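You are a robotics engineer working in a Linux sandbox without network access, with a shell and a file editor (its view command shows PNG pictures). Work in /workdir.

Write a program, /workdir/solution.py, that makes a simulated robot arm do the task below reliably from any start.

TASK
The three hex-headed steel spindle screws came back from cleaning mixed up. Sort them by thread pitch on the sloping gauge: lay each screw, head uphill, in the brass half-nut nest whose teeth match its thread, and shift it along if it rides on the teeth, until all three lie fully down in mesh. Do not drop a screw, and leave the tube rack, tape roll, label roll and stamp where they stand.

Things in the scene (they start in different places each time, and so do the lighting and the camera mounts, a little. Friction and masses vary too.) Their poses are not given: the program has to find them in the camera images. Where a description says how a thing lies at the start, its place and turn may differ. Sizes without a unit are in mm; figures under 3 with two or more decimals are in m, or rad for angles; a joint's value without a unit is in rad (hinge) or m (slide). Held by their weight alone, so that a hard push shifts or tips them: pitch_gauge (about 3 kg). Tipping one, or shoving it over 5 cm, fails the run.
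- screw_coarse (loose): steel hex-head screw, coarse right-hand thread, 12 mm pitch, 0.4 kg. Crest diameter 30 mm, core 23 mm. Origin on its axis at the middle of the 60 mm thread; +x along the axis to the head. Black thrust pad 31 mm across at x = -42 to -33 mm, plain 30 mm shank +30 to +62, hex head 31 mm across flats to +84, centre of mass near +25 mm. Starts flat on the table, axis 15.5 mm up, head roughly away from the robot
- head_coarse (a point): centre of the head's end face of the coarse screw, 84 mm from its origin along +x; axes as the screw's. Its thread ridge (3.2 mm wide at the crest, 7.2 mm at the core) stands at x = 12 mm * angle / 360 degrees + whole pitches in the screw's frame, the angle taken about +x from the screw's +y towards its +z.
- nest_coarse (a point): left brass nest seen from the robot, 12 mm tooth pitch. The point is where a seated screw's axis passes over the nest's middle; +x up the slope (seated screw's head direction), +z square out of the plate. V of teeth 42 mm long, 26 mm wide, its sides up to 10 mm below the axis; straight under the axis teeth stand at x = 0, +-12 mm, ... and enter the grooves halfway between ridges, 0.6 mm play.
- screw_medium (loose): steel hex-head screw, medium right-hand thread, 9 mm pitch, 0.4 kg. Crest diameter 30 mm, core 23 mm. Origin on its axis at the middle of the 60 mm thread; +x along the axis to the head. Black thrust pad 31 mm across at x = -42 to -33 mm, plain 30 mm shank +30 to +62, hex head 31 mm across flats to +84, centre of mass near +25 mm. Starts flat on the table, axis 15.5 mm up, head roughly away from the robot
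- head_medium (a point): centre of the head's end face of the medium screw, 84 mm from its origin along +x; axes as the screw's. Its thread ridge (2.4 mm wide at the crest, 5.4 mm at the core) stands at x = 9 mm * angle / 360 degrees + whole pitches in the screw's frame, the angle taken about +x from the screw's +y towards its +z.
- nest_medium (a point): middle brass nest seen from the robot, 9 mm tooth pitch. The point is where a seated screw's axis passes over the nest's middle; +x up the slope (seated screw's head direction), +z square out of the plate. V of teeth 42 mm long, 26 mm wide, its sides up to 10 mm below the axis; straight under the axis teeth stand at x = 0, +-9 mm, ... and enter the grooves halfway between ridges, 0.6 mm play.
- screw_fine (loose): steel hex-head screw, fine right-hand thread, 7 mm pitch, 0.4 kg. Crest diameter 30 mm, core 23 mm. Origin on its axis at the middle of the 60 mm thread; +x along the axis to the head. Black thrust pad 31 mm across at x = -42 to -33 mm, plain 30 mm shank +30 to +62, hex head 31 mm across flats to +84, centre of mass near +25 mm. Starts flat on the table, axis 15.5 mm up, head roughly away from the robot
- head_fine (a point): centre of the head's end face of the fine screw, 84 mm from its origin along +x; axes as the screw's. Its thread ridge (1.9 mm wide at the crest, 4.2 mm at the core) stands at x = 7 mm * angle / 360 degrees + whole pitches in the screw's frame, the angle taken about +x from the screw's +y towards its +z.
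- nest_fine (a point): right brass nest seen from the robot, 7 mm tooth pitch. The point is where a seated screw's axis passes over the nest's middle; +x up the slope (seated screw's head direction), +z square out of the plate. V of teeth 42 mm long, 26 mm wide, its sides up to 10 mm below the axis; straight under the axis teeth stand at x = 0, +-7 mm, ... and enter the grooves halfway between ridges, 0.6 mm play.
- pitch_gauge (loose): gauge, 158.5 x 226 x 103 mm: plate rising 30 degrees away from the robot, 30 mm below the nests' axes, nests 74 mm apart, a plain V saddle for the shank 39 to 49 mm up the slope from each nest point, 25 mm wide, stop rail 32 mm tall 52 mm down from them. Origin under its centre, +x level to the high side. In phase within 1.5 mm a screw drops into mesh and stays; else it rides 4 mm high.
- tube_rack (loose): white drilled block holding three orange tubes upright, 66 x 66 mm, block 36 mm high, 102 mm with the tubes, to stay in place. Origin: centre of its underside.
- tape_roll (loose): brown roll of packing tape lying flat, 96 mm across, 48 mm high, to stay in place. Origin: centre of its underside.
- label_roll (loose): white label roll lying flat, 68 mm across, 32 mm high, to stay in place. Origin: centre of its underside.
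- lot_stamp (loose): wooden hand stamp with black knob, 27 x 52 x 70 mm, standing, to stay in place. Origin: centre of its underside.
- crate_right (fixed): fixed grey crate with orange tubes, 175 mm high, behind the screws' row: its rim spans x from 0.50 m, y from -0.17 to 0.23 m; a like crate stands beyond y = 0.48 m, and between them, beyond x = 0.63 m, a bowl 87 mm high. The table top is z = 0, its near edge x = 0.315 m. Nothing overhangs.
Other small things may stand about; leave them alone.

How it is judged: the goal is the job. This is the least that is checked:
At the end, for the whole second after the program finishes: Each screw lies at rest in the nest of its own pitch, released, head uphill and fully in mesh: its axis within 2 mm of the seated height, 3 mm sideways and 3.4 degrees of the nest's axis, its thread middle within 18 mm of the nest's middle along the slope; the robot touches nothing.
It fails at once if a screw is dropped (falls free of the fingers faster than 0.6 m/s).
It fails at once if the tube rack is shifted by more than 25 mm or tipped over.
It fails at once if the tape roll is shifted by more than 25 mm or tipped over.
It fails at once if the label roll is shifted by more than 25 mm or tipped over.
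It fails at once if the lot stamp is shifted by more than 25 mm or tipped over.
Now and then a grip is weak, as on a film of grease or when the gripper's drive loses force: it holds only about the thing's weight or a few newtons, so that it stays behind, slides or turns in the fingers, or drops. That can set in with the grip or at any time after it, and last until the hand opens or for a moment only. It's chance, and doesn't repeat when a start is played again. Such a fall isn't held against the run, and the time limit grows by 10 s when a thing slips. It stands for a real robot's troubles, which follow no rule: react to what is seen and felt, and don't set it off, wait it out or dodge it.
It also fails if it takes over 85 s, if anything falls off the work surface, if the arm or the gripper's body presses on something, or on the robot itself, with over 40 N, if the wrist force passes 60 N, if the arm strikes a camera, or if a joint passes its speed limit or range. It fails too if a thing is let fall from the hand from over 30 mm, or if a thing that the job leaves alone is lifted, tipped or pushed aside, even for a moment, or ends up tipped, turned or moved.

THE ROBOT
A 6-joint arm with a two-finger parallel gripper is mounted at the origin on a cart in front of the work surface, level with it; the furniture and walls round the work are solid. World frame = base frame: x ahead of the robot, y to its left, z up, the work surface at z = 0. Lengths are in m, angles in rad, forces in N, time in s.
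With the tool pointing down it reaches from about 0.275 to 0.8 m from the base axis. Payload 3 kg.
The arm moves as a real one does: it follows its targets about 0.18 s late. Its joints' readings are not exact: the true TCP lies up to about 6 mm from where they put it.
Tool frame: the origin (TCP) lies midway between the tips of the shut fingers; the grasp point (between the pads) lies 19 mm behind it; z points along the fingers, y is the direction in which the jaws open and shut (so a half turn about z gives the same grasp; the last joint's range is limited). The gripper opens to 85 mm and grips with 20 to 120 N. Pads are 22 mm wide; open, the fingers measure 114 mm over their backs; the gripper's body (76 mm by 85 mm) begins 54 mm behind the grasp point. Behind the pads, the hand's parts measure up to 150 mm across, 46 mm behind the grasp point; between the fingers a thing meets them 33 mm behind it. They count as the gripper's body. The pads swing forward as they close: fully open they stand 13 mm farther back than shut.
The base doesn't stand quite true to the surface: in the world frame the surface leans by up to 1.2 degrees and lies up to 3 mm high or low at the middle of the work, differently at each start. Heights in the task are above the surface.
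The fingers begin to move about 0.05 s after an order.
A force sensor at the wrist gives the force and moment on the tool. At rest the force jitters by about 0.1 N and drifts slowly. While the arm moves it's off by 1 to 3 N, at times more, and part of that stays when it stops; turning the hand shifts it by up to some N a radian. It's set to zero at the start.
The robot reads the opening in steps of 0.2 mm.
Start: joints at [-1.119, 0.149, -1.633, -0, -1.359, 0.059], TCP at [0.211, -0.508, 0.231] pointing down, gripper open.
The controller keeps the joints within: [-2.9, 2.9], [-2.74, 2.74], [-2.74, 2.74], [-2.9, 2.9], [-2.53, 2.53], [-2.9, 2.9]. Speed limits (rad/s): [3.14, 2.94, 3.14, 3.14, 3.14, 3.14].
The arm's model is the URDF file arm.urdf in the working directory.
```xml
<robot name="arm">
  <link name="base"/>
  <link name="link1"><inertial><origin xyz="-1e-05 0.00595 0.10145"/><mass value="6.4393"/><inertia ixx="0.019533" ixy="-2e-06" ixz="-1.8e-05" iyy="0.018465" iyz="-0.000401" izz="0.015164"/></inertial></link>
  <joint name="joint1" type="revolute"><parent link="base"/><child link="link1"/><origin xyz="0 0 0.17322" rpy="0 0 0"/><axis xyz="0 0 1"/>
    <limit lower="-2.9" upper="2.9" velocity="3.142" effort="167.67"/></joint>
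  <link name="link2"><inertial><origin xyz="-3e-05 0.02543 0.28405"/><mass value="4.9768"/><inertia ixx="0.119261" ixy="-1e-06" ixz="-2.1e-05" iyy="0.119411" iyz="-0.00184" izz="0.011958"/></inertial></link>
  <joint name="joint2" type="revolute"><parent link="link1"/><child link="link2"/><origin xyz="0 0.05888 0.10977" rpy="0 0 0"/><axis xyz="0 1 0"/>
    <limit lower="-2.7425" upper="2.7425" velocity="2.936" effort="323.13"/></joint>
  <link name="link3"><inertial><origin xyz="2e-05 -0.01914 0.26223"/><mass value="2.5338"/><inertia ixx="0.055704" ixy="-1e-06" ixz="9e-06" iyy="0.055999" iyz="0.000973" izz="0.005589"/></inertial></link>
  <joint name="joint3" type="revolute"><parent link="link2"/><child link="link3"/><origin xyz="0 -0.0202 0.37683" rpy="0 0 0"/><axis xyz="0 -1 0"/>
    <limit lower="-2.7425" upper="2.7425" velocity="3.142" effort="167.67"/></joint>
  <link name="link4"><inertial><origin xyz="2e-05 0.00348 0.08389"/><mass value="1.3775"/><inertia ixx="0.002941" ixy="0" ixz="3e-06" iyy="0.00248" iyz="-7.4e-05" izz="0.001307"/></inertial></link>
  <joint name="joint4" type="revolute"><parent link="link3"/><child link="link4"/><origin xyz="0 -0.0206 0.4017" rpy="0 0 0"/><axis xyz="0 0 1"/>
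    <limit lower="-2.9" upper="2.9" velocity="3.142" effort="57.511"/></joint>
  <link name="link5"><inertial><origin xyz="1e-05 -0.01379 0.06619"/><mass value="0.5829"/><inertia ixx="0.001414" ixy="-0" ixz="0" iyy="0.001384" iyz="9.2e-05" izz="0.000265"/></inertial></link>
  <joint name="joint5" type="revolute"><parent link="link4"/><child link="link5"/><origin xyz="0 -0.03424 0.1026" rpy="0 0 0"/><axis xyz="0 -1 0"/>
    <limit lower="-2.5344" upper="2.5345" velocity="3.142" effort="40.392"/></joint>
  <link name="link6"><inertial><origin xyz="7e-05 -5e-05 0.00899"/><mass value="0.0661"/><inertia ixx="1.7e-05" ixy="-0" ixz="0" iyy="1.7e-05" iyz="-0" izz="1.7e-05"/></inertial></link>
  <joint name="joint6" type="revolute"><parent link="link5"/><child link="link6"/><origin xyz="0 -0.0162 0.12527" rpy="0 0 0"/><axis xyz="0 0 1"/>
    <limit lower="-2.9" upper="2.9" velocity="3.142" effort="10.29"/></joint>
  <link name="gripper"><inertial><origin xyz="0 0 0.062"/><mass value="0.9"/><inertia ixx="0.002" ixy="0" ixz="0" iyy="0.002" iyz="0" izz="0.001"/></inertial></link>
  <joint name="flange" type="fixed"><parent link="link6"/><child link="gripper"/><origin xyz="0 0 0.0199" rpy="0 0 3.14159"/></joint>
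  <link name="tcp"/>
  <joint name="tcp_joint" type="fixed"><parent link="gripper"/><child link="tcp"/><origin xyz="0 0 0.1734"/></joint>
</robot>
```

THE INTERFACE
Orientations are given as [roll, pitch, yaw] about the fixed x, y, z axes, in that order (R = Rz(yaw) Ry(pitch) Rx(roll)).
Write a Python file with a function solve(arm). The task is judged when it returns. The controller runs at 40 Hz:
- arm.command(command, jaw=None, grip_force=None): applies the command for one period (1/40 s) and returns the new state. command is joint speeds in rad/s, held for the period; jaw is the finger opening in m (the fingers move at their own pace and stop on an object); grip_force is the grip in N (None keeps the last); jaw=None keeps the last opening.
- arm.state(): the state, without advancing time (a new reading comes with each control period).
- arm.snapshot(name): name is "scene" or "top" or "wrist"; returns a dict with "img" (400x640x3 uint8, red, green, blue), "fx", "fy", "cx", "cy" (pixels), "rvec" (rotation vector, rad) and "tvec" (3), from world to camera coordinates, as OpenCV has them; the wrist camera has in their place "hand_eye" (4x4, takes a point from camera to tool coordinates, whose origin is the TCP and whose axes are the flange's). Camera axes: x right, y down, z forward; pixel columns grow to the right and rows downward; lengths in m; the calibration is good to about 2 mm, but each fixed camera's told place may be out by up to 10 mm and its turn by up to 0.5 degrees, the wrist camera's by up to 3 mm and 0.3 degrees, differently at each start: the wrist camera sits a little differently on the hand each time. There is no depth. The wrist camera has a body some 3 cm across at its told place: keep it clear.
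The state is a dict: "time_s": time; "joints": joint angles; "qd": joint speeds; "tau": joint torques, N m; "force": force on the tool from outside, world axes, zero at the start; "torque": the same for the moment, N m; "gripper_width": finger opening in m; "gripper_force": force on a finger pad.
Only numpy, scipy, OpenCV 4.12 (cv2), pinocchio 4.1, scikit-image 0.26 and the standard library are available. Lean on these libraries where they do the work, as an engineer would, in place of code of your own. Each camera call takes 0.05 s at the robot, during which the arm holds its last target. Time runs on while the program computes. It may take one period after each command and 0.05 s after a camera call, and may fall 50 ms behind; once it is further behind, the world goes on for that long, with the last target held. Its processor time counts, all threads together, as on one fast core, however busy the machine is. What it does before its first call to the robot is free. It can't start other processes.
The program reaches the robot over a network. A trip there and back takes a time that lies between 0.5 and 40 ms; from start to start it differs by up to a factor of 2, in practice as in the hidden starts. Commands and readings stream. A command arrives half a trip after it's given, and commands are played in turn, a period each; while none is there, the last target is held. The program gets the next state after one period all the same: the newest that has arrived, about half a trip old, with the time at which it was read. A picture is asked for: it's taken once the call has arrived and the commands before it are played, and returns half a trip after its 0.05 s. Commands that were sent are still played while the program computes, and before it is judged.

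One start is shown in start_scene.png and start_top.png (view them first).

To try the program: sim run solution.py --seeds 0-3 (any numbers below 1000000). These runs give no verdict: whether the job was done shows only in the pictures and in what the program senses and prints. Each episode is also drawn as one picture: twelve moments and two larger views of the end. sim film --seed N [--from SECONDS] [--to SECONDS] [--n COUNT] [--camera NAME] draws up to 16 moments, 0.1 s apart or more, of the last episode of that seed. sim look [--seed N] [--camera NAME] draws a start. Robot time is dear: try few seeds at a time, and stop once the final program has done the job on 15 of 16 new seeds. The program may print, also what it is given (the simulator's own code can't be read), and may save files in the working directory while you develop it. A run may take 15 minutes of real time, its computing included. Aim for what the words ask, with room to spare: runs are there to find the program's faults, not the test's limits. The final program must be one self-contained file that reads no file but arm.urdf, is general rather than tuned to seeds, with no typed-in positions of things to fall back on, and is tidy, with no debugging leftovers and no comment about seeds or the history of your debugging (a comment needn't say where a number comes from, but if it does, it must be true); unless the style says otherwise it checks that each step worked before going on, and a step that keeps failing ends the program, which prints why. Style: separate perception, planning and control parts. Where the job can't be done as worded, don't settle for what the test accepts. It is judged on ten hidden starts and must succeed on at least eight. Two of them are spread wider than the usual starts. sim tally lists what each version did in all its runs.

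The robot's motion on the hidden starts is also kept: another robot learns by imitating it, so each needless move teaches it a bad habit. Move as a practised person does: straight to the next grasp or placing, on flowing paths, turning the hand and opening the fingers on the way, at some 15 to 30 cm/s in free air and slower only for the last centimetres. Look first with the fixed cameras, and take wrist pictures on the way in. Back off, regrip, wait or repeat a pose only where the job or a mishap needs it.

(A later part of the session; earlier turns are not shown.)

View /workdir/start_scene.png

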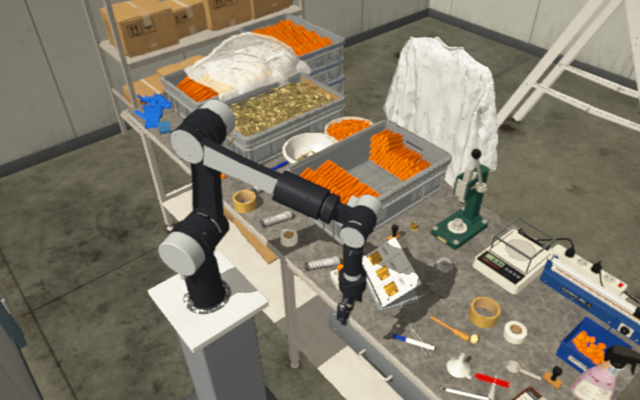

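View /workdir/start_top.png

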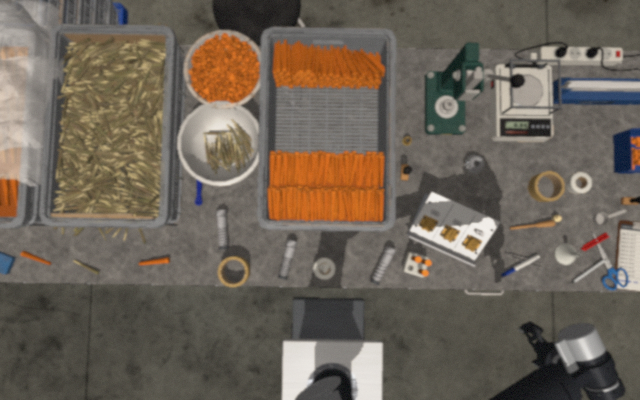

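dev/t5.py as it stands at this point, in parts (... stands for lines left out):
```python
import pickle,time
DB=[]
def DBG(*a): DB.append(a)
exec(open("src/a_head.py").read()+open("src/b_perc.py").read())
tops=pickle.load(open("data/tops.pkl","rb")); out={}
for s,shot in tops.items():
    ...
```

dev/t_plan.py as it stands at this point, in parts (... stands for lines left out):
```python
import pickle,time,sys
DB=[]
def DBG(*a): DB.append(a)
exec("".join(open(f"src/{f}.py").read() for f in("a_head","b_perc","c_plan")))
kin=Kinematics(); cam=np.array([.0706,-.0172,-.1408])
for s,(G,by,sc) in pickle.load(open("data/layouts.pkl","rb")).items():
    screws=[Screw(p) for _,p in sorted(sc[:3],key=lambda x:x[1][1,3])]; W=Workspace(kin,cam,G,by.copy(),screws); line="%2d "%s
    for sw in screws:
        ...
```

```bash
cd /workdir; cp -r src src_v1; python - <<'E'
def sub(s,a,b):
    assert s.count(a)==1,(s.count(a),a); return s.replace(a,b)
def between(s,a,b,new):
    i=s.index(a); j=s.index(b,i) if b else len(s); return s[:i]+new+s[j:]

# ---------------- head
s=open('src/a_head.py').read()
s=sub(s,'''def hand_parts(opening):
    """The corners of the hand's convex parts, in the tool frame, for a finger opening."""
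    gap = opening / MM / 2
    swing = 57 - np.sqrt(57 ** 2 - (gap - 5) ** 2)
''','''def pad_place(opening):
    """How far, in mm, a pad's tip stands from the hand's middle and behind the TCP."""
    gap = opening / MM / 2
    return gap, 61 - np.sqrt(61 ** 2 - (gap - 5) ** 2)


def hand_parts(opening):
    """The corners of the hand's convex parts, in the tool frame, for a finger opening."""
    gap, swing = pad_place(opening)
''')
s=sub(s,'''def overlap(screw, other):''','''def apart(screw, other):
    """The distance between two poses of a screw, seen from above."""
    return np.linalg.norm((middle(screw) - middle(other))[:2])


def overlap(screw, other):''')
open('src/a_head.py','w').write(s)

# ---------------- perception
s=open('src/b_perc.py').read()
s=between(s,'    def __init__(self, shot, tool=None','    def project(self','''    def __init__(self, shot, tool=None, opening=None, misplacement=np.zeros(3)):
        """`tool` and `opening` are the hand's, for a wrist picture. `misplacement` is the error
        of the camera's told place: in the tool frame for the wrist camera, else in the world's."""
        picture = np.ascontiguousarray(shot["img"])
        self.rgb = cv2.GaussianBlur(picture.astype(np.float32), (3, 3), 0.6)
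        # Steel is bluer than the table top, and by the same amount in light and in shade.
        logs = cv2.LUT(picture, np.log(np.arange(256, dtype=np.float32) + 8))
        blueness = cv2.transform(logs, np.array([[-0.8, -0.2, 1]]))
        self.blueness = cv2.GaussianBlur(blueness, (7, 7), 1.2)
        self.focal = np.array([shot["fx"], shot["fy"]])
        self.centre = np.array([shot["cx"], shot["cy"]])
        self.tool, self.opening = tool, opening
        if tool is None:
            rotation = cv2.Rodrigues(np.asarray(shot["rvec"], float))[0]
            self.pose = moved(inverse(frame(rotation, np.ravel(shot["tvec"]))), -misplacement)
        else:
            self.pose = tool @ moved(np.asarray(shot["hand_eye"]), -misplacement)
        self.from_world = inverse(self.pose)

''')
s=sub(s,'''        for (x0, y0, _), (x1, y1, _) in FIXTURES:
            free &= ~((x > x0 - 10 * MM) & (x < x1) & (y > y0 - (60 * MM if y0 < 0 else 0)) & (y < y1))
        return free
''','''        for (near, right, _), (_, left, _) in FIXTURES:
            free &= ~((x > near - 10 * MM) & (y > right - 25 * MM) & (y < left))
        return free
''')
s=sub(s,'''        for _l, pose in sorted(peaks, key=lambda peak: -peak[0]):''','''        for _, pose in sorted(peaks, key=lambda peak: -peak[0]):''')
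s=sub(s,'''                poses.append(pose)
                DBG("cand",float(_l),pose[:2,3].round(3),heading(pose)/DEG)
''','''                poses.append(pose)
                DBG("cand",float(_),pose[:2,3].round(3),heading(pose)/DEG)
''')
s=sub(s,'''    def screws(self, gauge, bystanders, widest_turn):
        """The poses of the screw-like things on the table, the likeliest first."""
''','''    def _refined(self, pose):
        edges = screw_edges(apply(inverse(pose), self.view.pose[:3, 3]), BLUER, rough=True)
        return fit_edges(self.view, pose, edges, ON_THE_TABLE, (3, 2, 2))[0]

    def screws(self, gauge, bystanders, widest_turn):
        """The poses of the screw-like things on the table, the likeliest first."""
''')
s=sub(s,'''heading(pose)/DEG)
        return poses
''','''heading(pose)/DEG)
        return map(self._refined, poses)
''')
s=between(s,'BRIGHTER, DARKER, BRASSIER','def edge_line','''# The first four kinds differ in colour as CONTRAST says. UNLIKE differs in any way. So does
# SMOOTH, but has no edges just inside. BLUER differs in blueness alone.
BRIGHTER, DARKER, BRASSIER, GREYER, UNLIKE, SMOOTH, BLUER = range(7)
CONTRAST = np.array([[1 / 3] * 3, [-1 / 3] * 3, [1, 0, -1], [-1, 0, 1]] + [[0] * 3] * 3, np.float32)
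BLUE_GAIN = 5                # puts steps in blueness on the scale of steps in brightness

# How far a guess at a pose may be out, along and about its own axes.
FIXED = 0.01 * DEG
ON_THE_TABLE = [4 * MM, 4 * MM, 0.1 * MM, FIXED, FIXED, 4 * DEG]
FROM_THE_TOP = [5 * MM, 5 * MM, 10 * MM, FIXED, 0.5 * DEG, 3 * DEG]
SEEN_BEFORE = [3 * MM, 3 * MM, 2 * MM, FIXED, 0.3 * DEG, 1 * DEG]
IN_THE_HAND = [3 * MM, 1.5 * MM, 0.3 * MM, 0.5 * DEG, 0.2 * DEG, 0.3 * DEG]
ON_THE_GAUGE = [4 * MM, 2 * MM, 0.3 * MM, 2 * DEG, 0.2 * DEG, 2 * DEG]
DISTURBED = [6 * MM, 4 * MM, 3 * MM, 5 * DEG, 2 * DEG, 3 * DEG]


''')
s=sub(s,'''GAUGE_EDGES = gauge_edges()
''','''GAUGE_EDGES = gauge_edges()
CRATE_EDGES = np.vstack([edge_line((500, -130, 175), (500, 190, 175), (-1, 0, 0), 40, BLUER),
                         edge_line((540, 229, 175), (900, 229, 175), (0, 1, 0), 30, BLUER),
                         edge_line((540, -169, 175), (900, -169, 175), (0, -1, 0), 30, BLUER)])


def pad_edges(opening):
    """The outline of the black rubber on the fingers, in the tool frame."""
    gap, swing = pad_place(opening)
    rows = []
    for side in (-1, 1):
        face, back, tip = side * gap, side * (gap + 1.4), -swing
        rows += [edge_line((-8, face, tip), (8, face, tip), (0, 0, 1), 16, DARKER),
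                 edge_line((-11, face, tip - 3), (-11, face, tip - 20), (-1, 0, 0), 10, DARKER),
                 edge_line((11, back, tip - 4), (11, back, tip - 32), (0, side, 0), 10, DARKER)]
    return np.vstack(rows)
''')
s=sub(s,"cylinders = [(33, 60, 15, 12), (-41, -34, 15.5, 4)]","cylinders = [(33, 60, 14.75, 12), (-41, -34, 15.1, 4)]")
s=sub(s,"rim(-42, 14.2, kind","rim(-41.7, 14.2, kind")
s=sub(s,"head_rim(83.6, 17.4","head_rim(83.35, 17.4")
s=sub(s,"ring(65, 17.8, corner), ring(81, 17.8, corner)","ring(65, 17.6, corner), ring(81, 17.6, corner)")
s=sub(s,"    return np.vstack(rows)\n\ndef project_edges","    return np.vstack(rows)\n\n\ndef project_edges")
s=sub(s,'''    slopes = {id(image): [cv2.Sobel(image, -1, dx, 1 - dx, ksize=1) for dx in (1, 0)]
              for image in (half, blue)}
''','''    colour_slopes, blue_slopes = ([cv2.Sobel(image, -1, dx, 1 - dx, ksize=1) for dx in (1, 0)]
                                  for image in (half, blue))
''')
s=sub(s,"slopes[id(blue if kind == BLUER else half)]","blue_slopes if kind == BLUER else colour_slopes")
s=sub(s,'''        strength = np.where(np.isin(kinds, (UNLIKE, SMOOTH))[:, None], np.sqrt(change ** 2 @ CONTRAST[0]),
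''','''        strength = np.where(np.isin(kinds, (UNLIKE, SMOOTH))[:, None],
                            np.sqrt(change ** 2 @ CONTRAST[BRIGHTER]),
''')
s=sub(s,'''            blue = np.mean([view.sample(view.blueness, across + k * normals[:, None, ::-1] * (1, -1))
                            for k in (-2.5, 0, 2.5)], axis=0)
''','''            along = normals[:, None, ::-1] * (2.5, -2.5)
            blue = np.mean([view.sample(view.blueness, across + k * along) for k in (-1, 0, 1)], 0)
''')
s=sub(s,'''def unhidden(view''','''def misplacement(view, edges, spread):
    """The error of a camera's told place, from edges whose true place is known."""
    pose, matched = fit_edges(view, np.eye(4), edges, [*spread, FIXED, FIXED, FIXED], (7, 5, 3, 2))
    DBG("calib",pose[:3,3]/MM,matched)
    return pose[:3, 3] if matched > 0.6 else np.zeros(3)


def unhidden(view''')
s=between(s,'def locate_screw(','def thread_waves','''def locate_screw(view, guesses, kind, spread, span=0, avoid=()):
    """A screw's pose in a wrist picture, and the share of its outline that matches. With a
    `span` it is first looked for that many pixels round the guesses, but not at those to `avoid`."""
    def model(pose, rough=False):
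        eye = apply(inverse(pose), view.pose[:3, 3])
        return unhidden(view, pose, screw_edges(eye, kind, rough))

    best, most = guesses[0], 0.0
    if span:
        edges = model(guesses[len(guesses) // 2], rough=True)
        found = acquire(view, guesses, edges, span) if len(edges) else []
        guesses = [pose for _, pose in found if not any(overlap(pose, o) for o in avoid)][:3]
    for guess in guesses:
        pose, matched = fit_edges(view, guess, model(guess), spread, (6, 4, 3, 2))
        DBG("screw",view,pose,model(guess),matched)
        if matched > most:
            best, most = pose, matched
        if matched > 0.8:
            break
    return best, most


def locate_held(view, held, kind):
    """The pose of a gripped screw in the tool frame, or None if it is far from `held`."""
    guess, pads = view.tool @ held, view.tool @ offset(z=-6 * MM)
    pose, matched = locate_screw(view, [guess], kind, IN_THE_HAND, 16)
    if matched < 0.7:
        guesses = [pads @ offset(z=z * MM, pitch=turn * DEG) @ inverse(pads) @ guess
                   for turn in range(-10, 11, 5) for z in (0, 4)]
        turned, better = locate_screw(view, guesses, kind, DISTURBED, 24)
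        if better > max(matched + 0.2, 0.75):
            pose, matched = turned, better
    return inverse(view.tool) @ pose if matched > 0.5 else None


''')
s=between(s,'def lies_in_mesh',None,'''def lies_in_mesh(view, nest, screw):
    """Whether a screw lies square in a nest with its grooves over the teeth: both by where its
    ends are, and by where its ridges are seen. At rest it leans downhill against the teeth."""
    lie = inverse(nest) @ screw.pose
    wave = thread_waves(view, nest)[screw.pitch]
    ridges_out = screw.pitch * wrap(np.angle(wave) / (2 * np.pi) + 0.25, 1)
    DBG("check",lie,screw,wave,ridges_out,screw.out_of_phase(lie))
    return (np.all(np.abs(lie[:3, 3]) < (15 * MM, 2.5 * MM, 2.5 * MM))
            and lie[0, 0] > np.cos(3 * DEG) and -1.4 * MM < screw.out_of_phase(lie) < 0.8 * MM
            and -2 * MM < ridges_out < 1 * MM)


''')
open('src/b_perc.py','w').write(s)

# ---------------- planning
s=open('src/c_plan.py').read()
s=sub(s,"        return (max(0.3 + joints[4], 0) / 0.09) ** 2\n","        return (max(0.3 + joints[4], 0) / 0.09) ** 2 + (max(abs(joints[3]) - 1.6, 0) / 0.3) ** 2\n")
s=between(s,'@dataclass(eq=False)\nclass Screw','@dataclass\nclass Grasp','''@dataclass(eq=False)
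class Screw:
    pose: np.ndarray         # where it lies, or lay before it was taken up
    on_gauge: bool = False
    lost: bool = False       # it has to be looked for
    held: np.ndarray = None  # its pose in the tool frame while it is gripped
    pitch: float = None
    ridge: float = None      # x at which the ridge crosses the screw's +y side

    def level(self, hand_roll=0.0):
        """The roll about its axis that the held screw has when the hand has the given one."""
        up = self.held[:3, :3].T @ (0, 0, -1)
        return hand_roll + np.arctan2(up[1], up[2])

    def out_of_phase(self, lie):
        """How far uphill of mesh the screw is, given its pose in its nest's frame. Teeth stand
        under the axis at whole pitches; grooves lie over them if the ridge passes the top there."""
        turn = np.arctan2(lie[2, 1], lie[2, 2])
        ridge_on_top = lie[0, 3] + self.ridge + self.pitch * (np.pi / 2 - turn) / (2 * np.pi)
        return wrap(ridge_on_top, self.pitch)


''')
s=sub(s,'''    @property
    def slant(self):
        """The hand comes in over the screw's tip, so the camera sees all of the thread."""
        return min(self.lean + 14 * DEG, 40 * DEG)

    def way_in(self, distance):
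        back = offset(roll=self.roll) @ offset(pitch=-self.slant)
''','''    def way_in(self, distance):
        """The hand comes in over the screw's tip, so the camera sees all of the thread."""
        back = offset(roll=self.roll) @ offset(pitch=-min(self.lean + 14 * DEG, 40 * DEG))
''')
s=sub(s,"depth = min(9, (13","depth = min(8, (13")
s=sub(s,'''            cost = (min(((along - 36) / 7) ** 2, 14 - along / 20) + ((lean - 8) / 6) ** 2 + (roll / 9) ** 2
                    + (46 - opening) / 4 + ((9 - depth) / 3) ** 2)
''','''            cost = (min(((along - 35) / 5) ** 2, 17 - along / 20) + ((lean - 8) / 6) ** 2
                    + (roll / 9) ** 2 + (46 - opening) / 4 + ((8 - depth) / 3) ** 2)
''')
s=sub(s,"(42, 36, 30, 10, -14)","(41, 35, 30, 10, -14)")
s=sub(s,"ROOM = 16 * MM ","ROOM = 14 * MM ")
s=between(s,'    def others(self','    def resting','''    def others(self, screw):
        return [other.pose for other in self.screws if other is not screw]

    def on_gauge(self, but):
        return [other.pose for other in self.screws if other.on_gauge and other is not but]

''')
s=between(s,'    def clearance(self',None,'''    def distance(self, points, target):
        """The distance of points from everything but the table and the screw being handled."""
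        on_table, inset = points - (0, 0, self.table), np.array([WALL_INSET, WALL_INSET, 0])
        distances = [box_distance(on_table, *FIXTURES[2])]
        for low, high in FIXTURES[:2]:
            distances.append(box_distance(on_table, low + inset, high - inset))
            distances.append(box_distance(on_table, low + (0, 0, RIM_UNDERSIDE), high))
        for x, y, radius, top in self.bystanders:
            beside = np.hypot(points[..., 0] - x, points[..., 1] - y) - radius
            above = on_table[..., 2] - top
            distances.append(np.where((beside > 0) & (above > 0), np.hypot(beside, above),
                                      np.maximum(beside, above)))
        local = apply(inverse(self.gauge), points) / MM
        distances.append(box_distance(local, (-62, -113, -110), (98, 113, -30)) * MM)
        distances.append(box_distance(local, (-58, -113, -30), (-52, 113, 2)) * MM)
        for pose in self.others(target):
            local = apply(inverse(pose), points)
            local[..., 0] -= np.clip(local[..., 0], -32 * MM, 74 * MM)
            distances.append(np.linalg.norm(local, axis=-1) - 18 * MM)
        return np.min(distances, axis=0)

    def clearance(self, tools, opening, target, held=None):
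        """Per tool pose, the least such distance of the hand, the camera and a held screw."""
        body = np.vstack([hand_points(opening), self.camera])
        radii = np.r_[np.zeros(len(body) - 1), 19 * MM]
        if held is not None:
            axis = apply(held, np.outer(np.linspace(-34, 76, 6) * MM, (1, 0, 0)))
            body, radii = np.vstack([body, axis]), np.r_[radii, np.full(len(axis), 19 * MM)]
        points = body @ tools[:, :3, :3].transpose(0, 2, 1) + tools[:, None, :3, 3]
        return (self.distance(points, target) - radii).min(axis=1)

    def _crowding(self, room, least_room=LEAST_ROOM):
        """The cost of having no more than this room."""
        return (max(self.ROOM - room, 0) / (2.7 * MM)) ** 2 if room > least_room else np.inf

    def best_grasp(self, screw, least_room=LEAST_ROOM):
        """The most natural grasp that leaves room round the hand, there and on the way in, and
        its cost."""
        resting, best, least = self.resting(screw), None, np.inf
        for first in range(0, len(self.GRASPS), 16):
            batch = [choice for choice in self.GRASPS[first:first + 16] if choice[0] < least]
            for opening in {grasp.opening for _, grasp in batch}:
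                group = [choice for choice in batch if choice[1].opening == opening]
                tools = resting @ np.array([grasp.tool for _, grasp in group])
                for (cost, grasp), tool, room in zip(group, tools,
                                                     self.clearance(tools, opening, screw)):
                    if cost + self._crowding(room, least_room) >= least:
                        continue
                    way = np.array([resting @ grasp.way_in(back * MM) for back in (25, 50, 80)])
                    room = min(room, self.clearance(way, opening, screw).min())
                    cost += self._crowding(room, least_room) + self.kinematics.strain(tool)
                    if cost < least:
                        best, least = grasp, cost
                        DBG("room",room)
        DBG("grasp",best,least)
        return best, least

    def grasp(self, screw, least_room=LEAST_ROOM):
        grasp, _ = self.best_grasp(screw, least_room)
        if grasp is None:
            raise Failure("there is no room for the hand round a screw")
        return grasp

    def order(self):
        """The screws from right to left, but awkward ones last, when their neighbours are gone."""
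        return sorted(self.screws,
                      key=lambda screw: (max(self.best_grasp(screw)[1], 9), screw.pose[1, 3]))

    def way_out(self, screw, tool):
        """The waypoint, if one is needed, that lifts a gripped screw clear of where it lay:
        straight up unless a slant leaves more room."""
        up, lifted = self.resting(screw)[:3, 2], tool @ screw.held
        rise = 75 * MM - up @ (middle(lifted) - middle(screw.pose))
        if rise < 15 * MM or apart(lifted, screw.pose) > 60 * MM:
            return []
        ways = [up, -tool[:3, 2], -(tool @ offset(pitch=14 * DEG))[:3, 2]]
        lifts = [np.array([moved(tool, way * rise * k / 3) for k in (1, 2, 3)]) for way in ways]
        lift = max(lifts, key=lambda lift: min(
            self.clearance(lift, SCREW_WIDTH, screw, screw.held).min(), self.ROOM))
        return [Waypoint(lift[-1], 0.22, 0.05)]

    def free_spot(self, screw, near):
        """A pose on the table, close to the pose `near`, where a held screw can be laid and
        then taken up well."""
        regrasp = Grasp(35 * MM, 12 * DEG, 0, 8 * MM, 46 * MM)
        spots = [offset(x, y, self.table + AXIS_HEIGHT, yaw=yaw * DEG)
                 for x in np.arange(0.365, 0.52, 0.02) for y in np.arange(-0.22, 0.43, 0.02)
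                 for yaw in (0, -25, 25)]
        detours = np.array([apart(spot, near) for spot in spots]) / (30 * MM)
        best, least = None, np.inf
        for batch in np.array_split(np.argsort(detours), 25):
            if detours[batch[0]] > least:
                break
            poses = np.array([spots[i] for i in batch])
            tools = poses @ offset(roll=screw.level()) @ inverse(screw.held)
            rooms = np.minimum(self.clearance(tools, regrasp.opening, screw, screw.held),
                               self.clearance(poses @ regrasp.tool, regrasp.opening, screw))
            for pose, tool, room, detour in zip(poses, tools, rooms, detours[batch]):
                cost = detour + self._crowding(room - 4 * MM)
                if cost < least and self.kinematics.strain(tool) < 2:
                    best, least = pose, cost
        if best is None:
            raise Failure("there is no free spot to lay a screw down")
        DBG("spot",best[:2,3],heading(best)/DEG,least)
        return best

    def seated(self, screw, roll):
        """The pose in which a held screw lies in mesh in its nest, the hand rolled by `roll`."""
        lie = offset(roll=screw.level(roll))
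        return self.nest(screw.pitch) @ offset(x=-screw.out_of_phase(lie)) @ lie

    def seating_roll(self, screw):
        """The least roll of the hand that leaves room at the nest and keeps the wrist bent."""
        best, least = None, np.inf
        for roll in np.array([0, -4, 4, -8, 8, -12, 12, -17, 17]) * DEG:
            cost = (roll / (6 * DEG)) ** 2
            if cost > least:
                break
            tool = self.seated(screw, roll) @ inverse(screw.held)
            room = self.clearance(tool[None], 42 * MM, screw)[0]
            cost += self._crowding(room) + self.kinematics.strain(tool)
            if cost < least:
                best, least = roll, cost
                DBG("roll",roll,room)
        return best

    def _detours(self, a, b):
        """Sets of points to pass between two in path coordinates, the shortest way first. They
        lead round the front of the crate with the hand near upright, which keeps the wrist bent."""
        (crate_x, crate_right, _), (_, crate_left, _) = FIXTURES[0]
        options = {(): 0.0} if np.linalg.norm((b - a)[:3]) < 0.12 else {}
        right, left = sorted((a, b), key=lambda end: end[1])
        for front, side, height in itertools.product(crate_x - np.array([0.075, 0.1, 0.13]),
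                                                     (0.05, 0.085), np.arange(0.09, 0.25, 0.025)):
            corners = np.array([crate_right - 0.02, crate_left + side])
            shares = np.unique(np.clip((corners - a[1]) / (b[1] - a[1] + 1e-9), 0.2, 0.8))
            vias = a + shares[:, None] * (b - a)
            if left[0] > front and left[1] > crate_left > right[1]:
                vias[np.argmax(vias[:, 1]), 1] = corners[1]
            before_crate = (vias[:, 1] > crate_right - 0.06) & (vias[:, 1] < crate_left + 0.09)
            vias[before_crate, 0] = np.minimum(vias[before_crate, 0], front)
            vias[:, 2] = np.maximum(vias[:, 2], self.table + height)
            vias[:, 4] = np.maximum(vias[:, 4], -22 * DEG * TURN_LENGTH)
            length = np.linalg.norm(np.diff(np.vstack([a, vias, b]), axis=0), axis=1).sum()
            options.setdefault(tuple(vias.ravel()), length + 0.5 * height - 0.2 * front)
        return [np.reshape(vias, (-1, 6)) for vias in sorted(options, key=options.get)]

    def route(self, start, departure, arrival, opening, target):
        """The shortest way from the departure's waypoints to the arrival's that keeps clear,
        if possible even with a held screw hanging down from the fingers."""
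        best, most = None, -np.inf
        for vias in self._detours(coordinates(departure[-1].pose if departure else start),
                                  coordinates(arrival[0].pose)):
            waypoints = departure + [Waypoint(poses_at(via[None])[0], rounding=0.15)
                                     for via in vias] + arrival
            stations, poses, _ = smooth_path(start, waypoints, 25 * MM)
            from_ends = np.minimum(stations, stations[-1] - stations)
            wanted = np.interp(from_ends, (0, 0.04, 0.08, 0.16), (-0.03, 0, 0.005, 0.02))
            spare = np.min(self.clearance(poses, opening, target, target.held) - wanted)
            if target.held is not None and spare > 0:
                tips = poses[:, :3, 3] - 45 * MM * poses[:, :3, 0] - (0, 0, 45 * MM)
                if np.any(self.distance(tips, target)[from_ends > 0.12] < 19 * MM):
                    spare = 0.0
            DBG("try",spare)
            if spare > most:
                best, most = waypoints, spare
            if spare > 0:
                break
        DBG("route",most,[(w.pose[:3,3]/MM).round().tolist() for w in best])
        if most < -0.012:
            raise Failure("there is no clear way for the hand")
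        return best


''')
open('src/c_plan.py','w').write(s)

# ---------------- control
s=open('src/d_ctrl.py').read()
s=sub(s,'''GRIP_FORCE = 60              # N
''','''FIRM_GRIP, LIGHT_GRIP = 60, 20   # N
''')
s=sub(s,'''        self.opening, self.holding = None, False
        self.trajectory, self.clock = None, 0.0
''','''        self.opening, self.grip_force, self.holding = None, FIRM_GRIP, False
        self.trajectory, self.clock = None, 0.0
        shot, opening = arm.snapshot("wrist"), self.state["gripper_width"]
        self.wrist_error = misplacement(View(shot, np.eye(4), opening), pad_edges(opening),
                                        [3 * MM] * 3)
        self.camera = np.asarray(shot["hand_eye"])[:3, 3] - self.wrist_error
        self.top_error = None
''')
s=sub(s,"self.opening, GRIP_FORCE))","self.opening, self.grip_force))")
s=sub(s,'''        if np.linalg.norm(self.force(1) - usual) > limit:
''','''        force = self.force(1)
        if np.linalg.norm(force - usual) > limit and force @ force > usual @ usual:
''')
s=sub(s,'''        return View(self.arm.snapshot("top"))
''','''        shot = self.arm.snapshot("top")
        if self.top_error is None:
            self.top_error = misplacement(View(shot), CRATE_EDGES, (10 * MM, 10 * MM, 0.1 * MM))
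        return View(shot, misplacement=self.top_error)
''')
s=sub(s,'''View(shot, tool, self.state["gripper_width"])''','''View(shot, tool, self.state["gripper_width"], self.wrist_error)''')
s=sub(s,"        self.opening = 0.0\n","        self.opening, self.grip_force = 0.0, FIRM_GRIP\n")
s=between(s,'    def lower(self',None,'''    def lower(self, goal, up, touch=TOUCH_FORCE):
        """Lower the tool against the direction `up` to the pose `goal`, and a little beyond if
        need be, until its load is supported. Returns how far above the goal it came to rest."""
        def height(pose):
            return up @ (pose[:3, 3] - goal[:3, 3])

        level, unloaded, sag = height(self.aim), self.force(4) @ up, 0.0
        start, along = coordinates(moved(self.aim, -up * level)), np.cross(up, goal[:3, 1])
        for ticks in itertools.count(1):
            if self.force(1) @ up - unloaded > touch:
                break
            if level < -14 * MM:
                raise Failure("the screw found no support")
            level -= np.interp(level, *LOWERING_SPEED) * PERIOD
            sag += 0.15 * (np.clip(self.sag() @ along, -0.7 * MM, 0.7 * MM) - sag)
            line = start + min(ticks / 6, 1) * (coordinates(goal) - start)
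            self.step_to(moved(poses_at(line[None])[0], up * level - along * sag))
        rest = height(self.tool)
        resting = moved(self.aim, up * (rest - 0.5 * MM - level))
        for _ in range(3):
            self.step_to(resting)
        DBG("lower",rest/MM,sag/MM,self.force(1) @ up - unloaded)
        return rest


# ======================================================================================
# The job
# ======================================================================================

ATTEMPTS = 5                 # per screw
RELEASE_OPENING = 44 * MM
SHANK_START = 25 * MM        # nearer the tip the pads hold only the thread, and too loosely
RIDING_HEIGHT = 2.2 * MM     # a touch this far above the seat is taken for the teeth's tops
SHIFT_STEP = 2.3 * MM        # less than the 3 mm within which a screw drops into mesh


class Job:
    def __init__(self, arm):
        kinematics = Kinematics()
        self.robot = Robot(arm, kinematics)
        survey = Survey(self.robot.top_picture())
        gauge = survey.gauge()
        bystanders = survey.bystanders(gauge)
        found = survey.screws(gauge, bystanders, 63 * DEG)
        screws = [Screw(pose) for pose in itertools.islice(found, 3)]
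        DBG("survey",[s.pose for s in screws],gauge,bystanders)
        if len(screws) < 3:
            raise Failure("the top camera does not show three screws")
        self.space = Workspace(kinematics, self.robot.camera, gauge, bystanders, screws)
        self.departure = []      # where the hand has to pass to get clear of where it is
        self.false_leads = []    # poses at which the wrist camera found no screw

    def run(self):
        for screw in self.space.order():
            self.sort(screw)
        self.robot.arrive()

    def sort(self, screw):
        """Get one screw into mesh in its nest, starting afresh after a mishap."""
        for _ in range(ATTEMPTS):
            try:
                if self.robot.holding:
                    self.lay_aside(screw, after_mishap=True)
                if screw.lost:
                    self.find(screw)
                self.transfer(screw)
                print(f"{self.robot.state['time_s']:.1f} s: the screw of {screw.pitch / MM:.0f} mm "
                      "pitch lies in mesh.")
                return
            except Failure as failure:
                reason = failure
                print(f"{self.robot.state['time_s']:.1f} s: {reason}.")
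                self.take_stock(screw)
        raise Failure(f"{ATTEMPTS} tries with one screw failed, the last because {reason}")

    def transfer(self, screw):
        roll = self.pick(screw)
        if roll is None:
            self.lay_aside(screw)
            roll = self.pick(screw)
        if roll is None:
            raise Failure("the hand found no grip with which to seat the screw")
        self.carry(screw, roll)
        self.seat(screw, roll)
        self.inspect(screw)

    def travel(self, screw, arrival, opening=SCREW_WIDTH):
        """Set out on a clear way to the given waypoints."""
        start = self.robot.aim
        departure = self.space.way_out(screw, start) if self.robot.holding else self.departure
        self.robot.plan(self.space.route(start, departure, arrival, opening, screw))
        self.departure = []

    # ---- Picking

    def pick(self, screw):
        """Go to the screw, measuring it twice on the way in, and grip it. Returns the roll of
        the hand with which to seat it, or None if this grip is not fit for that."""
        robot, space = self.robot, self.space

        def way_in(*stages):
            return [Waypoint(space.resting(screw) @ grasp.way_in(back), speed, rounding)
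                    for back, speed, rounding in stages]

        grasp = space.grasp(screw, least_room=-8 * MM)
        robot.opening = grasp.opening
        self.travel(screw, way_in((0.14, FREE_SPEED, 0.06), (0, 0.17, 0)), grasp.opening)
        robot.run(leave=0.105)
        far = self.measure(screw, robot.picture(), first=True)

        grasp = space.grasp(screw)
        robot.opening = grasp.opening
        self.travel(screw, way_in((0.075, 0.15, 0.02), (0, 0.13, 0)), grasp.opening)
        robot.run(leave=0.058)
        near = self.measure(screw, robot.picture(), first=False)
        if not screw.on_gauge:
            self.read_thread(screw, far, near)

        robot.plan(way_in((0.03, 0.12, 0.015), (0.008, 0.07, 0.004), (0, 0.035, 0)))
        robot.arrive(bump=8)
        held = inverse(robot.tool) @ screw.pose
        robot.grip()
        screw.held = held
        DBG("grip",robot.state,held)
        if grasp.along < SHANK_START or screw.ridge is None:
            return None
        return space.seating_roll(screw)

    def measure(self, screw, view, first):
        """Update a lying screw's pose from a wrist picture; returns the waves of its thread."""
        space = self.space
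        if screw.on_gauge:
            pose, matched = locate_screw(view, [screw.pose], UNLIKE, ON_THE_GAUGE, 16 * first)
        elif first:
            guesses = [screw.pose @ offset(z=z * MM, yaw=yaw * DEG)
                       for yaw in range(-9, 10, 3) for z in (-6, 6)]
            pose, matched = locate_screw(view, guesses, BLUER, FROM_THE_TOP, 40,
                                         space.others(screw))
        else:
            pose, matched = locate_screw(view, [screw.pose], BLUER, SEEN_BEFORE)
        if matched < 0.55:
            if first and screw.pitch is None:
                self.false_leads.append(screw.pose)
            screw.lost = True
            raise Failure("the wrist camera did not find the screw")
        if screw.pitch is None:
            space.register(screw, pose)
        screw.pose = pose
        DBG("waves",thread_waves(view, pose))
        return thread_waves(view, pose)

    def read_thread(self, screw, far, near):
        """Take the pitch from the waves of both pictures, and the phase from the nearer one."""
        if screw.pitch is None:
            sizes = {pitch: abs(far[pitch]) + 2 * abs(near[pitch]) for pitch in NEST_Y}
            _, second, pitch = sorted(sizes, key=sizes.get)
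            taken = any(other.pitch == pitch for other in self.space.screws)
            if taken or sizes[second] > 0.6 * sizes[pitch]:
                raise Failure("the thread could not be read")
            screw.pitch = pitch
        screw.ridge = screw.pitch * np.angle(near[screw.pitch]) / (2 * np.pi)

    # ---- Placing

    def check_hold(self, screw, view, kinds):
        """Update how the screw sits in the fingers, from the first kind of outline that fits."""
        for kind in kinds:
            held = locate_held(view, screw.held, kind)
            if held is not None:
                screw.held = held
                DBG("held",screw.held)
                return
        raise Failure("the screw has turned in the fingers")

    def sight(self, screw):
        """Measure the held screw and the gauge in one picture."""
        space, view = self.space, self.robot.picture()
        self.check_hold(screw, view, (UNLIKE, BLUER))
        screws = space.on_gauge(but=screw) + [view.tool @ screw.held]
        space.gauge = locate_gauge(view, space.gauge, screws, rough=not space.gauge_measured)
        space.gauge_measured = True

    def above_nest(self, screw, roll, height, shift=0.0):
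        """The tool's pose for a screw that is `height` above its seat and `shift` uphill of it."""
        tool = self.space.seated(screw, roll) @ inverse(screw.held)
        return moved(tool, self.space.gauge[:3, :3] @ (shift, 0, height))

    def carry(self, screw, roll):
        """Take the screw to just above its nest. The grip is checked after lifting, and the
        screw is sighted against the gauge twice on the way down."""
        robot = self.robot

        def descent(*stages):
            return [Waypoint(self.above_nest(screw, roll, height), speed, rounding)
                    for height, speed, rounding in stages]

        if apart(screw.pose, self.space.seated(screw, roll)) < 20 * MM:
            self.hover(screw, roll)
            return
        self.travel(screw, descent((0.09, FREE_SPEED, 0.05), (0.008, 0.14, 0)))
        if not screw.on_gauge:
            robot.run(leave=robot.trajectory.length - 0.065)
            self.check_hold(screw, robot.picture(), (BLUER, UNLIKE))
        robot.run(leave=0.07)
        self.sight(screw)
        robot.plan(descent((0.04, 0.13, 0.02), (0.02, 0.09, 0.005), (0.005, 0.05, 0)))
        robot.run(leave=0.009)
        self.sight(screw)

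    def hover(self, screw, roll, shift=0.0):
        """Lift the screw off the teeth, and sight it again."""
        robot, up = self.robot, self.space.gauge[:3, 2]
        robot.plan([Waypoint(moved(robot.aim, up * 10 * MM), 0.06, 0.005),
                    Waypoint(self.above_nest(screw, roll, 16 * MM, shift), 0.06)])
        robot.arrive()
        self.sight(screw)

    def touch_down(self, screw, roll, shift):
        """Lower the screw into its nest; returns how far above the seat it comes to rest."""
        up = self.space.gauge[:3, 2]
        astray = coordinates(self.robot.aim) - coordinates(self.above_nest(screw, roll, 0, shift))
        if max(np.linalg.norm(np.cross(up, astray[:3])), np.linalg.norm(astray[3:])) > 4.5 * MM:
            self.hover(screw, roll, shift)
        height = self.robot.lower(self.above_nest(screw, roll, 0, shift), up)
        DBG("seat",height,inverse(self.space.nest(screw.pitch)) @ self.robot.tool @ screw.held,inverse(self.space.nest(screw.pitch)) @self.space.seated(screw, roll))
        return height

    def seat(self, screw, roll):
        """Lower the screw in phase with the teeth. While it rides on them, sight it again and
        then shift it along. If it slips out this low, it falls into the nest."""
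        steps = round(screw.pitch / 2 / SHIFT_STEP)
        shifts = [0.0] + sorted(np.arange(-steps, steps + 1) * SHIFT_STEP, key=abs)
        screw.pose, screw.on_gauge, heights = self.space.seated(screw, roll), True, []
        with contextlib.suppress(Slip):
            for shift in shifts:
                if heights:
                    self.hover(screw, roll, shift)
                heights.append(self.touch_down(screw, roll, shift))
                screw.pose = self.space.seated(screw, roll) @ offset(x=shift)
                if heights[-1] < max(RIDING_HEIGHT, max(heights) - 2.5 * MM):
                    break
                if heights[-1] > min(heights) + 2.5 * MM or shift == shifts[-1]:
                    shift = shifts[np.argmin(heights)]
                    self.hover(screw, roll, shift)
                    self.touch_down(screw, roll, shift)
                    screw.pose = self.space.seated(screw, roll) @ offset(x=shift)
                    break
        self.let_go(screw)

    def let_go(self, screw):
        robot = self.robot
        robot.release(RELEASE_OPENING)
        screw.held = None
        back = -(robot.aim @ offset(pitch=12 * DEG))[:3, 2]
        self.departure = [Waypoint(moved(robot.aim, 0.13 * back), 0.2, 0.04)]

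    def inspect(self, screw):
        """Check that the screw lies in mesh, in a picture taken on the way out."""
        robot, space = self.robot, self.space
        robot.plan(self.departure)
        robot.run(leave=0.028)
        view, lie = robot.picture(), inverse(space.gauge) @ screw.pose
        space.gauge = locate_gauge(view, space.gauge, space.on_gauge(but=None))
        pose, matched = locate_screw(view, [space.gauge @ lie], UNLIKE, ON_THE_GAUGE, 24)
        if matched < 0.5:
            screw.lost = True
            raise Failure("the screw did not stay where it was laid")
        screw.pose = pose
        if not lies_in_mesh(view, space.nest(screw.pitch), screw):
            raise Failure("the screw was not in mesh when the hand let go")

    def lay_aside(self, screw, after_mishap=False):
        """Lay a held screw on the table, to take a better grip on it. After a mishap it may
        hang tip down; it then lands on its tip and swings level in a light grip."""
        robot, space = self.robot, self.space
        here, up = robot.aim @ screw.held, np.array([0, 0, 1.0])
        put_back = after_mishap and not screw.on_gauge and apart(here, screw.pose) < 60 * MM
        spot = screw.pose if put_back else space.free_spot(screw, here)
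        tool = spot @ offset(roll=0 if put_back else screw.level()) @ inverse(screw.held)
        arrival = [Waypoint(moved(tool, 12 * MM * up), 0.08 if after_mishap else 0.1)]
        if put_back:
            robot.plan(arrival)
        else:
            above = moved(tool, 75 * MM * up - 22 * MM * spot[:3, 0])
            self.travel(screw, [Waypoint(above, FREE_SPEED, 0.04)] + arrival)
            robot.run(leave=0.06)
        screw.pose, screw.on_gauge = spot, False
        robot.grip_force = LIGHT_GRIP if after_mishap else FIRM_GRIP
        robot.run(leave=0.008, bump=2 * BUMP_FORCE)
        rest = robot.lower(tool, up, 2.5 * TOUCH_FORCE if after_mishap else TOUCH_FORCE)
        screw.pose = moved(spot, rest * up)
        self.let_go(screw)

    # ---- After a mishap

    def take_stock(self, screw):
        """Stop, note what became of the screw, and note the way out of where the hand is."""
        robot = self.robot
        with contextlib.suppress(Slip):
            robot.brake()
        if robot.holding:
            return
        robot.opening = RELEASE_OPENING
        robot.brake()
        if screw.held is not None:
            fallen, screw.held = robot.tool @ screw.held, None
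            if apart(fallen, screw.pose) > 40 * MM:
                screw.pose, screw.lost = fallen, True
        rise = self.space.table + 0.12 - robot.aim[2, 3]
        self.departure = [Waypoint(robot.aim @ offset(z=-rise), 0.2, 0.04)] if rise > 0.01 else []

    def find(self, screw):
        """Look for a screw that is not where it was thought to be."""
        near_gauge = not Survey.off_gauge(middle(screw.pose), self.space.gauge)
        searches = [self.find_on_table, self.find_on_gauge]
        for search in searches[::-1] if near_gauge else searches:
            pose = search(screw)
            if pose is not None:
                screw.pose, screw.ridge, screw.lost = pose, None, False
                screw.on_gauge = search == self.find_on_gauge
                DBG("found",pose[:3,3],heading(pose)/DEG,screw.on_gauge)
                return
        raise Failure("a screw is nowhere to be seen")

    def go_look(self, screw, pose):
        self.travel(screw, [Waypoint(pose)], RELEASE_OPENING)
        self.robot.arrive()

    def find_on_table(self, screw):
        """Draw the arm back out of the top camera's way and look with that."""
        space = self.space
        azimuth = np.arctan2(*self.robot.aim[1::-1, 3])
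        self.go_look(screw, offset(yaw=azimuth) @ offset(0.3, 0, 0.2, pitch=-10 * DEG) @ HAND_DOWN)
        for pose in Survey(self.robot.top_picture()).screws(space.gauge, space.bystanders, np.pi):
            pose = moved(pose, space.arm_error)
            if not any(overlap(pose, known) for known in space.others(screw) + self.false_leads):
                return pose
        return None

    def find_on_gauge(self, screw):
        space = self.space
        self.go_look(screw, space.gauge @ offset(-0.045, 0, 0.11, pitch=-5 * DEG) @ HAND_DOWN)
        view, others = self.robot.picture(), space.on_gauge(but=screw)
        space.gauge, space.gauge_measured = locate_gauge(view, space.gauge, others, True), True
        guesses = [space.gauge @ offset(0.02, y * MM, z * MM, yaw=yaw * DEG) @ offset(x=-0.02)
                   for y in range(-111, 112, 37) for z in (-10, 2) for yaw in range(-48, 49, 6)]
        pose, matched = locate_screw(view, guesses, UNLIKE, DISTURBED, 36, others)
        return pose if matched > 0.65 else None


def solve(arm):
    try:
        Job(arm).run()
    except Failure as failure:
        print(f"Stopped: {failure}.")
''')
open('src/d_ctrl.py','w').write(s)
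s=open('src/c_plan.py').read()
s=s.replace("self.top_error = np.zeros(3)     # what has to be added to a place seen from the top","self.arm_error = np.zeros(3)     # from where the top camera sees a thing to where the arm does")
s=s.replace("self.top_error += shift","self.arm_error += shift")
open('src/c_plan.py','w').write(s)
s=open('src/a_head.py').read()
s=s.replace("import functools\n","import contextlib\nimport functools\n")
open('src/a_head.py','w').write(s)

s=open('dev/wrap.py').read()
s=between(s,'    elif k=="cand"','    elif k=="roll"','''    elif k=="cand": return
    elif k=="room": _LOG['room']=a[0]; return
    elif k=="try": _LOG['tries']=_LOG.get('tries',0)+1; return
    elif k=="route": m="%d %.3f %s"%(_LOG.pop('tries'),a[0],a[1])
    elif k=="grasp": g=a[0]; m="None" if g is None else "x=%.0f lean=%.0f roll=%.0f d=%.1f w=%.0f room=%.1f cost=%.1f"%(g.along/MM,g.lean/DEG,g.roll/DEG,g.depth/MM,g.opening/MM,_LOG['room']/MM,a[1])
''')
s=s.replace('''e=%.2f mesh=%s"%''','''e=%.2f ends=%.2f"%''').replace("a[3]/MM,a[1].in_mesh)","a[3]/MM,a[4]/MM)")
open('dev/wrap.py','w').write(s)
E
cat > dev/t_plan.py <<'E'
"""dry run of the whole plan on saved layouts: clearance, joint ranges, duration"""
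import pickle,time,sys
DB={}
def DBG(k,*a): DB[k]=a; DB['n'+k]=DB.get('n'+k,0)+1
exec("".join(open(f"src/{f}.py").read() for f in("a_head","b_perc","c_plan")))
kin=Kinematics(); cam=np.array([.0706,-.0172,-.1408]); rng=np.random.default_rng(int(sys.argv[1]) if len(sys.argv)>1 else 0); jit=float(sys.argv[2]) if len(sys.argv)>2 else 0
bad=0
for s,(G,by,sc) in pickle.load(open("data/layouts.pkl","rb")).items():
    sh=np.array([0,0 if s in(0,1,3,12,20) else .001,0])
    screws=[Screw(moved(p,sh)@offset(*rng.normal(0,jit*MM,2),yaw=rng.normal(0,jit*DEG))) for _,p in sc[:3]]; W=Workspace(kin,cam,G,by.copy(),screws); line="%2d "%s
    q=np.array([-1.119,.149,-1.633,0,-1.359,.059]); dep=[]; T=0; q4=0; worst=1; tries=0
    def go(ws):
        global q,T,q4
        tr=Trajectory(kin,q,0,ws); Q=tr.joints(np.linspace(0,tr.length,60)); q=Q[-1]; T+=tr.duration; q4=max(q4,np.abs(Q[:,3]).max())
    def route(*a):
        global worst,tries
        DB['ntry']=0; r=W.route(kin.forward(q),*a); worst=min(worst,DB['route'][0]); tries=max(tries,DB['ntry']); go(r)
    def leave():
        a=kin.forward(q); return [Waypoint(moved(a,-.13*(a@offset(pitch=12*DEG))[:3,2]),.2,.04)]
    try:
      for sw,p in zip(W.order(),rng.permutation(list(NEST_Y))):
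        sw.pitch,sw.ridge=p,0.
        for k in range(2):
            g=W.grasp(sw); room=DB['room'][0]; R=W.resting(sw)
            route(dep,[Waypoint(R@g.way_in(.14),FREE_SPEED,.06),Waypoint(R@g.tool,.17,0)],g.opening,sw); sw.held=inverse(kin.forward(q))@sw.pose
            r=W.seating_roll(sw) if g.along>.025 else None
            line+="|%4.0f%5.0f%4.0f x%3.0f l%2.0f r%3.0f R%2.0f %s"%(*(sw.pose[:2,3]*1e3),heading(sw.pose)/DEG,g.along/MM,g.lean/DEG,g.roll/DEG,room/MM,"  X" if r is None else "%3.0f"%(r/DEG))
            if r is not None: break
            sp=W.free_spot(sw,sw.pose); tool=sp@offset(roll=sw.level())@inverse(sw.held)
            route(W.way_out(sw,kin.forward(q)),[Waypoint(moved(tool,(0,0,.075)-.022*sp[:3,0]),FREE_SPEED,.04),Waypoint(tool,.1)],SCREW_WIDTH,sw); sw.pose=sp; sw.held=None; dep=leave()
        tool=W.seated(sw,r)@inverse(sw.held)
        route(W.way_out(sw,kin.forward(q)),[Waypoint(moved(tool,.09*G[:3,2]),FREE_SPEED,.05),Waypoint(tool,.14,0)],SCREW_WIDTH,sw)
        sw.pose,sw.on_gauge=W.seated(sw,r),True; sw.held=None; dep=leave()
    except (Failure,TypeError) as e: line+=" FAIL %s"%e; bad+=1
    print("T%4.1f q4 %.1f sp%4.0f n%2d"%(T,q4,worst/MM,tries),line)
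print("bad",bad)
E
python dev/t_plan.py
```

```text
T 6.6 q4 1.7 sp   7 n13  0 | 403  132   0 x 30 l16 r  0 R15  -4 FAIL there is no clear way for the hand
T19.9 q4 0.9 sp   0 n23  1 | 387 -169  -7 x 35 l12 r -4 R13   0| 391  211  21 x 35 l 8 r  0 R24   0| 535  276   0 x 35 l 3 r-20 R13   0
T19.2 q4 1.4 sp  -3 n42  2 | 425 -176 -28 x 35 l 8 r  0 R 9   4| 389  161 -14 x 35 l12 r  4 R14  -4| 448  243  21 x 30 l16 r -4 R12   4
T20.9 q4 1.1 sp   7 n25  3 | 405 -157 -42 x 30 l16 r -4 R10   0| 407  194  28 x 35 l12 r  0 R13   0| 393  451  42 x 35 l 8 r  0 R33   4
T19.8 q4 1.4 sp   3 n32  4 | 405 -171 -28 x 35 l 8 r  4 R13   4| 389  179 -21 x 35 l12 r  0 R13  -8| 387  433   0 x 35 l 8 r  0 R20   0
T19.5 q4 1.1 sp   1 n23  5 | 403 -120  14 x 30 l12 r -4 R14   8| 402  129 -14 x 35 l16 r  8 R14   4| 507  273   0 x 35 l 3 r-20 R12   0
T20.6 q4 0.5 sp   0 n21  6 | 389 -146  28 x 35 l 8 r  0 R22   0| 387  173  14 x 35 l 8 r -4 R14   0| 511  373   0 x 35 l 8 r  0 R38   4
T20.2 q4 1.2 sp   3 n33  7 | 406  -56   7 x 30 l16 r  0 R14  12| 389  210  -7 x 35 l12 r  4 R12   8| 527  323  14 x 35 l 8 r  0 R22   4
T18.6 q4 1.2 sp   5 n33  8 | 386 -147 -28 x 35 l 8 r  4 R15   4| 403  105   0 x 30 l16 r  0 R15   0| 485  417   7 x 35 l 8 r 12 R12   0
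T21.2 q4 0.9 sp   3 n29  9 | 388  -38   7 x 35 l12 r  0 R18   0| 390  182  -7 x 35 l12 r  4 R13   4| 426  433  42 x 35 l12 r -4 R14   0
T21.4 q4 2.1 sp   1 n17 10 | 380 -140   7 x 35 l 8 r  0 R15   0| 484  377  35 x 35 l 8 r  0 R21   4| 450  236  35 x 30 l20 r -8 R 8  -8
T20.2 q4 1.9 sp  -3 n41 11 | 400 -154 -28 x 35 l16 r  0 R12  -8| 380  223   7 x 35 l 8 r 12 R10   0| 430  443  -7 x 35 l 8 r  4 R21   4
T20.4 q4 1.1 sp   0 n42 12 | 382  -82 -14 x 35 l12 r  0 R18  17| 490  272   7 x 35 l 3 r-20 R11   0| 536  354 -14 x 35 l 8 r  0 R39   4
T19.8 q4 0.9 sp   0 n41 13 | 376 -155  -7 x 35 l 8 r  0 R15   0| 385  156  35 x 35 l 8 r  0 R33   4| 506  366 -14 x 35 l 8 r  0 R42  -4
T19.1 q4 0.9 sp   3 n16 14 | 381 -183 -49 x 35 l 8 r  0 R42   0| 389  115  14 x 35 l12 r  0 R20   0| 490  332 -21 x 35 l 8 r  0 R25   0
T11.0 q4 1.3 sp   3 n11 15 | 378 -118  14 x 35 l 8 r  0 R16  -4| 406  133 -35 x 35 l12 r  8 R12  -4 FAIL there is no clear way for the hand
T20.3 q4 1.5 sp  -9 n36 16 | 396 -105   7 x 30 l12 r  0 R14   4| 419  169  49 x 35 l12 r -4 R14  -8| 528  294  -7 x 35 l 8 r-12 R13   0
T19.8 q4 1.1 sp   2 n20 17 | 374 -116 -21 x 35 l 8 r  0 R18   0| 402   77 -35 x 35 l16 r  0 R11   4| 483  287  -7 x 35 l 8 r-16 R14   4
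T 5.1 q4 1.4 sp   1 n 7 18 | 398  -89   7 x 30 l12 r -4 R14  -4 FAIL there is no clear way for the hand
T10.5 q4 1.4 sp   2 n10 19 | 380 -176 -35 x 35 l 8 r -8 R12  -4| 386  165 -14 x 35 l12 r  0 R14   0 FAIL there is no clear way for the hand
T19.6 q4 0.7 sp   2 n22 20 | 393  -84 -28 x 35 l12 r  4 R15   0| 397  180   7 x 30 l12 r  0 R13   4| 532  265  28 x 35 l 3 r-20 R14   0
T18.9 q4 1.5 sp   0 n27 21 | 407 -171  -7 x 30 l12 r 12 R13  -8| 400   88 -14 x 35 l16 r  4 R13   8| 553  272 -14 x 30 l 8 r-20 R 4   0
T21.2 q4 1.1 sp   2 n30 22 | 377 -115  -7 x 35 l 8 r  0 R14   0| 425  238  35 x 35 l16 r  8 R11   4| 405  442  -7 x 35 l 8 r  0 R13   0
T19.1 q4 1.4 sp -11 n42 23 | 411 -195   0 x 41 l 3 r 12 R14   0| 396  121  14 x 35 l12 r  0 R13  -4| 493  334  -7 x 35 l 8 r  0 R32   4
T18.8 q4 1.2 sp   2 n22 24 | 386 -224   7 x 35 l 8 r  0 R19   4| 406  128 -14 x 30 l16 r  4 R12   4| 437  439 -21 x 35 l12 r  4 R12   0
T19.3 q4 0.8 sp   0 n23 25 | 373  -99  21 x 35 l 8 r  0 R31   4| 399   27  14 x 35 l12 r -4 R12   0| 464  326   7 x 35 l 8 r  0 R31   0
T19.1 q4 1.1 sp   3 n20 26 | 433 -160 -42 x 35 l12 r 12 R12   0| 404   57   7 x 35 l16 r -4 R12   0| 448  344  14 x 35 l 8 r  0 R41   0
T21.2 q4 1.1 sp   3 n22 27 | 405  -12 -21 x 35 l16 r  8 R13   4| 375  205 -14 x 35 l 8 r  4 R16   4| 489  412 -14 x 35 l 8 r  8 R16  -4
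T19.6 q4 1.8 sp  -3 n42 28 | 401 -212  28 x 35 l 8 r -4 R14   4| 405  150   7 x 35 l16 r -4 R12  -8| 472  329  -7 x 35 l 8 r  0 R26   0
T19.8 q4 0.9 sp   0 n21 29 | 395  -75   0 x 30 l12 r  0 R13   4| 379  130   7 x 35 l 8 r  0 R16   4| 530  274  -7 x 35 l 8 r-20 R 8  -4
T19.2 q4 1.1 sp   3 n21 30 | 398 -153  21 x 35 l12 r  0 R15   0| 404   89   7 x 35 l16 r -4 R12   4| 477  355 -21 x 35 l 8 r  0 R49   0
T19.2 q4 0.8 sp   2 n25 31 | 422   74  35 x 35 l12 r -8 R16   8| 491  370 -14 x 35 l 8 r  0 R40   0| 453 -182 -28 x 41 l 3 r 20 R 6   0
T18.6 q4 1.7 sp   0 n42 32 | 393 -166 -21 x 35 l12 r  4 R16   4| 411   61   0 x 35 l20 r  0 R12   8| 423  458   7 x 35 l 8 r 16 R15   0
T19.5 q4 0.9 sp   1 n19 33 | 370 -125   7 x 35 l 8 r  0 R25   4| 401  180 -28 x 35 l12 r  8 R12   4| 420  288   7 x 35 l 8 r  4 R15  -4
T24.0 q4 0.8 sp   1 n35 34 | 377 -175  28 x 35 l 8 r  0 R34   0| 439  412  14 x 35 l 8 r  4 R21   0| 477  244  14 x-14 l12 r  0 R17   X| 485  300 -25 x 35 l12 r  0 R16   4
T19.4 q4 0.9 sp   0 n21 35 | 409  -94 -35 x 30 l12 r  8 R13   0| 398  114 -28 x 35 l12 r  8 R15   0| 418  399  14 x 35 l 8 r  0 R25   0
T20.0 q4 0.8 sp  -7 n42 36 | 387 -135   0 x 35 l12 r  0 R16   8| 407  171  21 x 35 l12 r -8 R15   0| 555  313 -14 x 35 l 8 r -4 R14   0
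T19.1 q4 0.9 sp   0 n22 37 | 399 -196 -14 x 35 l 8 r  0 R14   0| 383  153   0 x 35 l12 r  0 R20   0| 484  349  28 x 35 l 8 r  0 R48   0
T21.9 q4 1.2 sp   3 n16 38 | 405 -169 -35 x 35 l 8 r  0 R17   0| 406  109   7 x 30 l16 r  0 R15   4| 487  236   7 x-14 l16 r -4 R16   X| 505  320   0 x 35 l 8 r  0 R21   0
T18.4 q4 0.8 sp   1 n15 39 | 409 -215  -7 x 35 l 8 r  0 R19   0| 402   68 -42 x 35 l12 r  4 R12   4| 544  288  -7 x 35 l 8 r-16 R15  -4
bad 4
```

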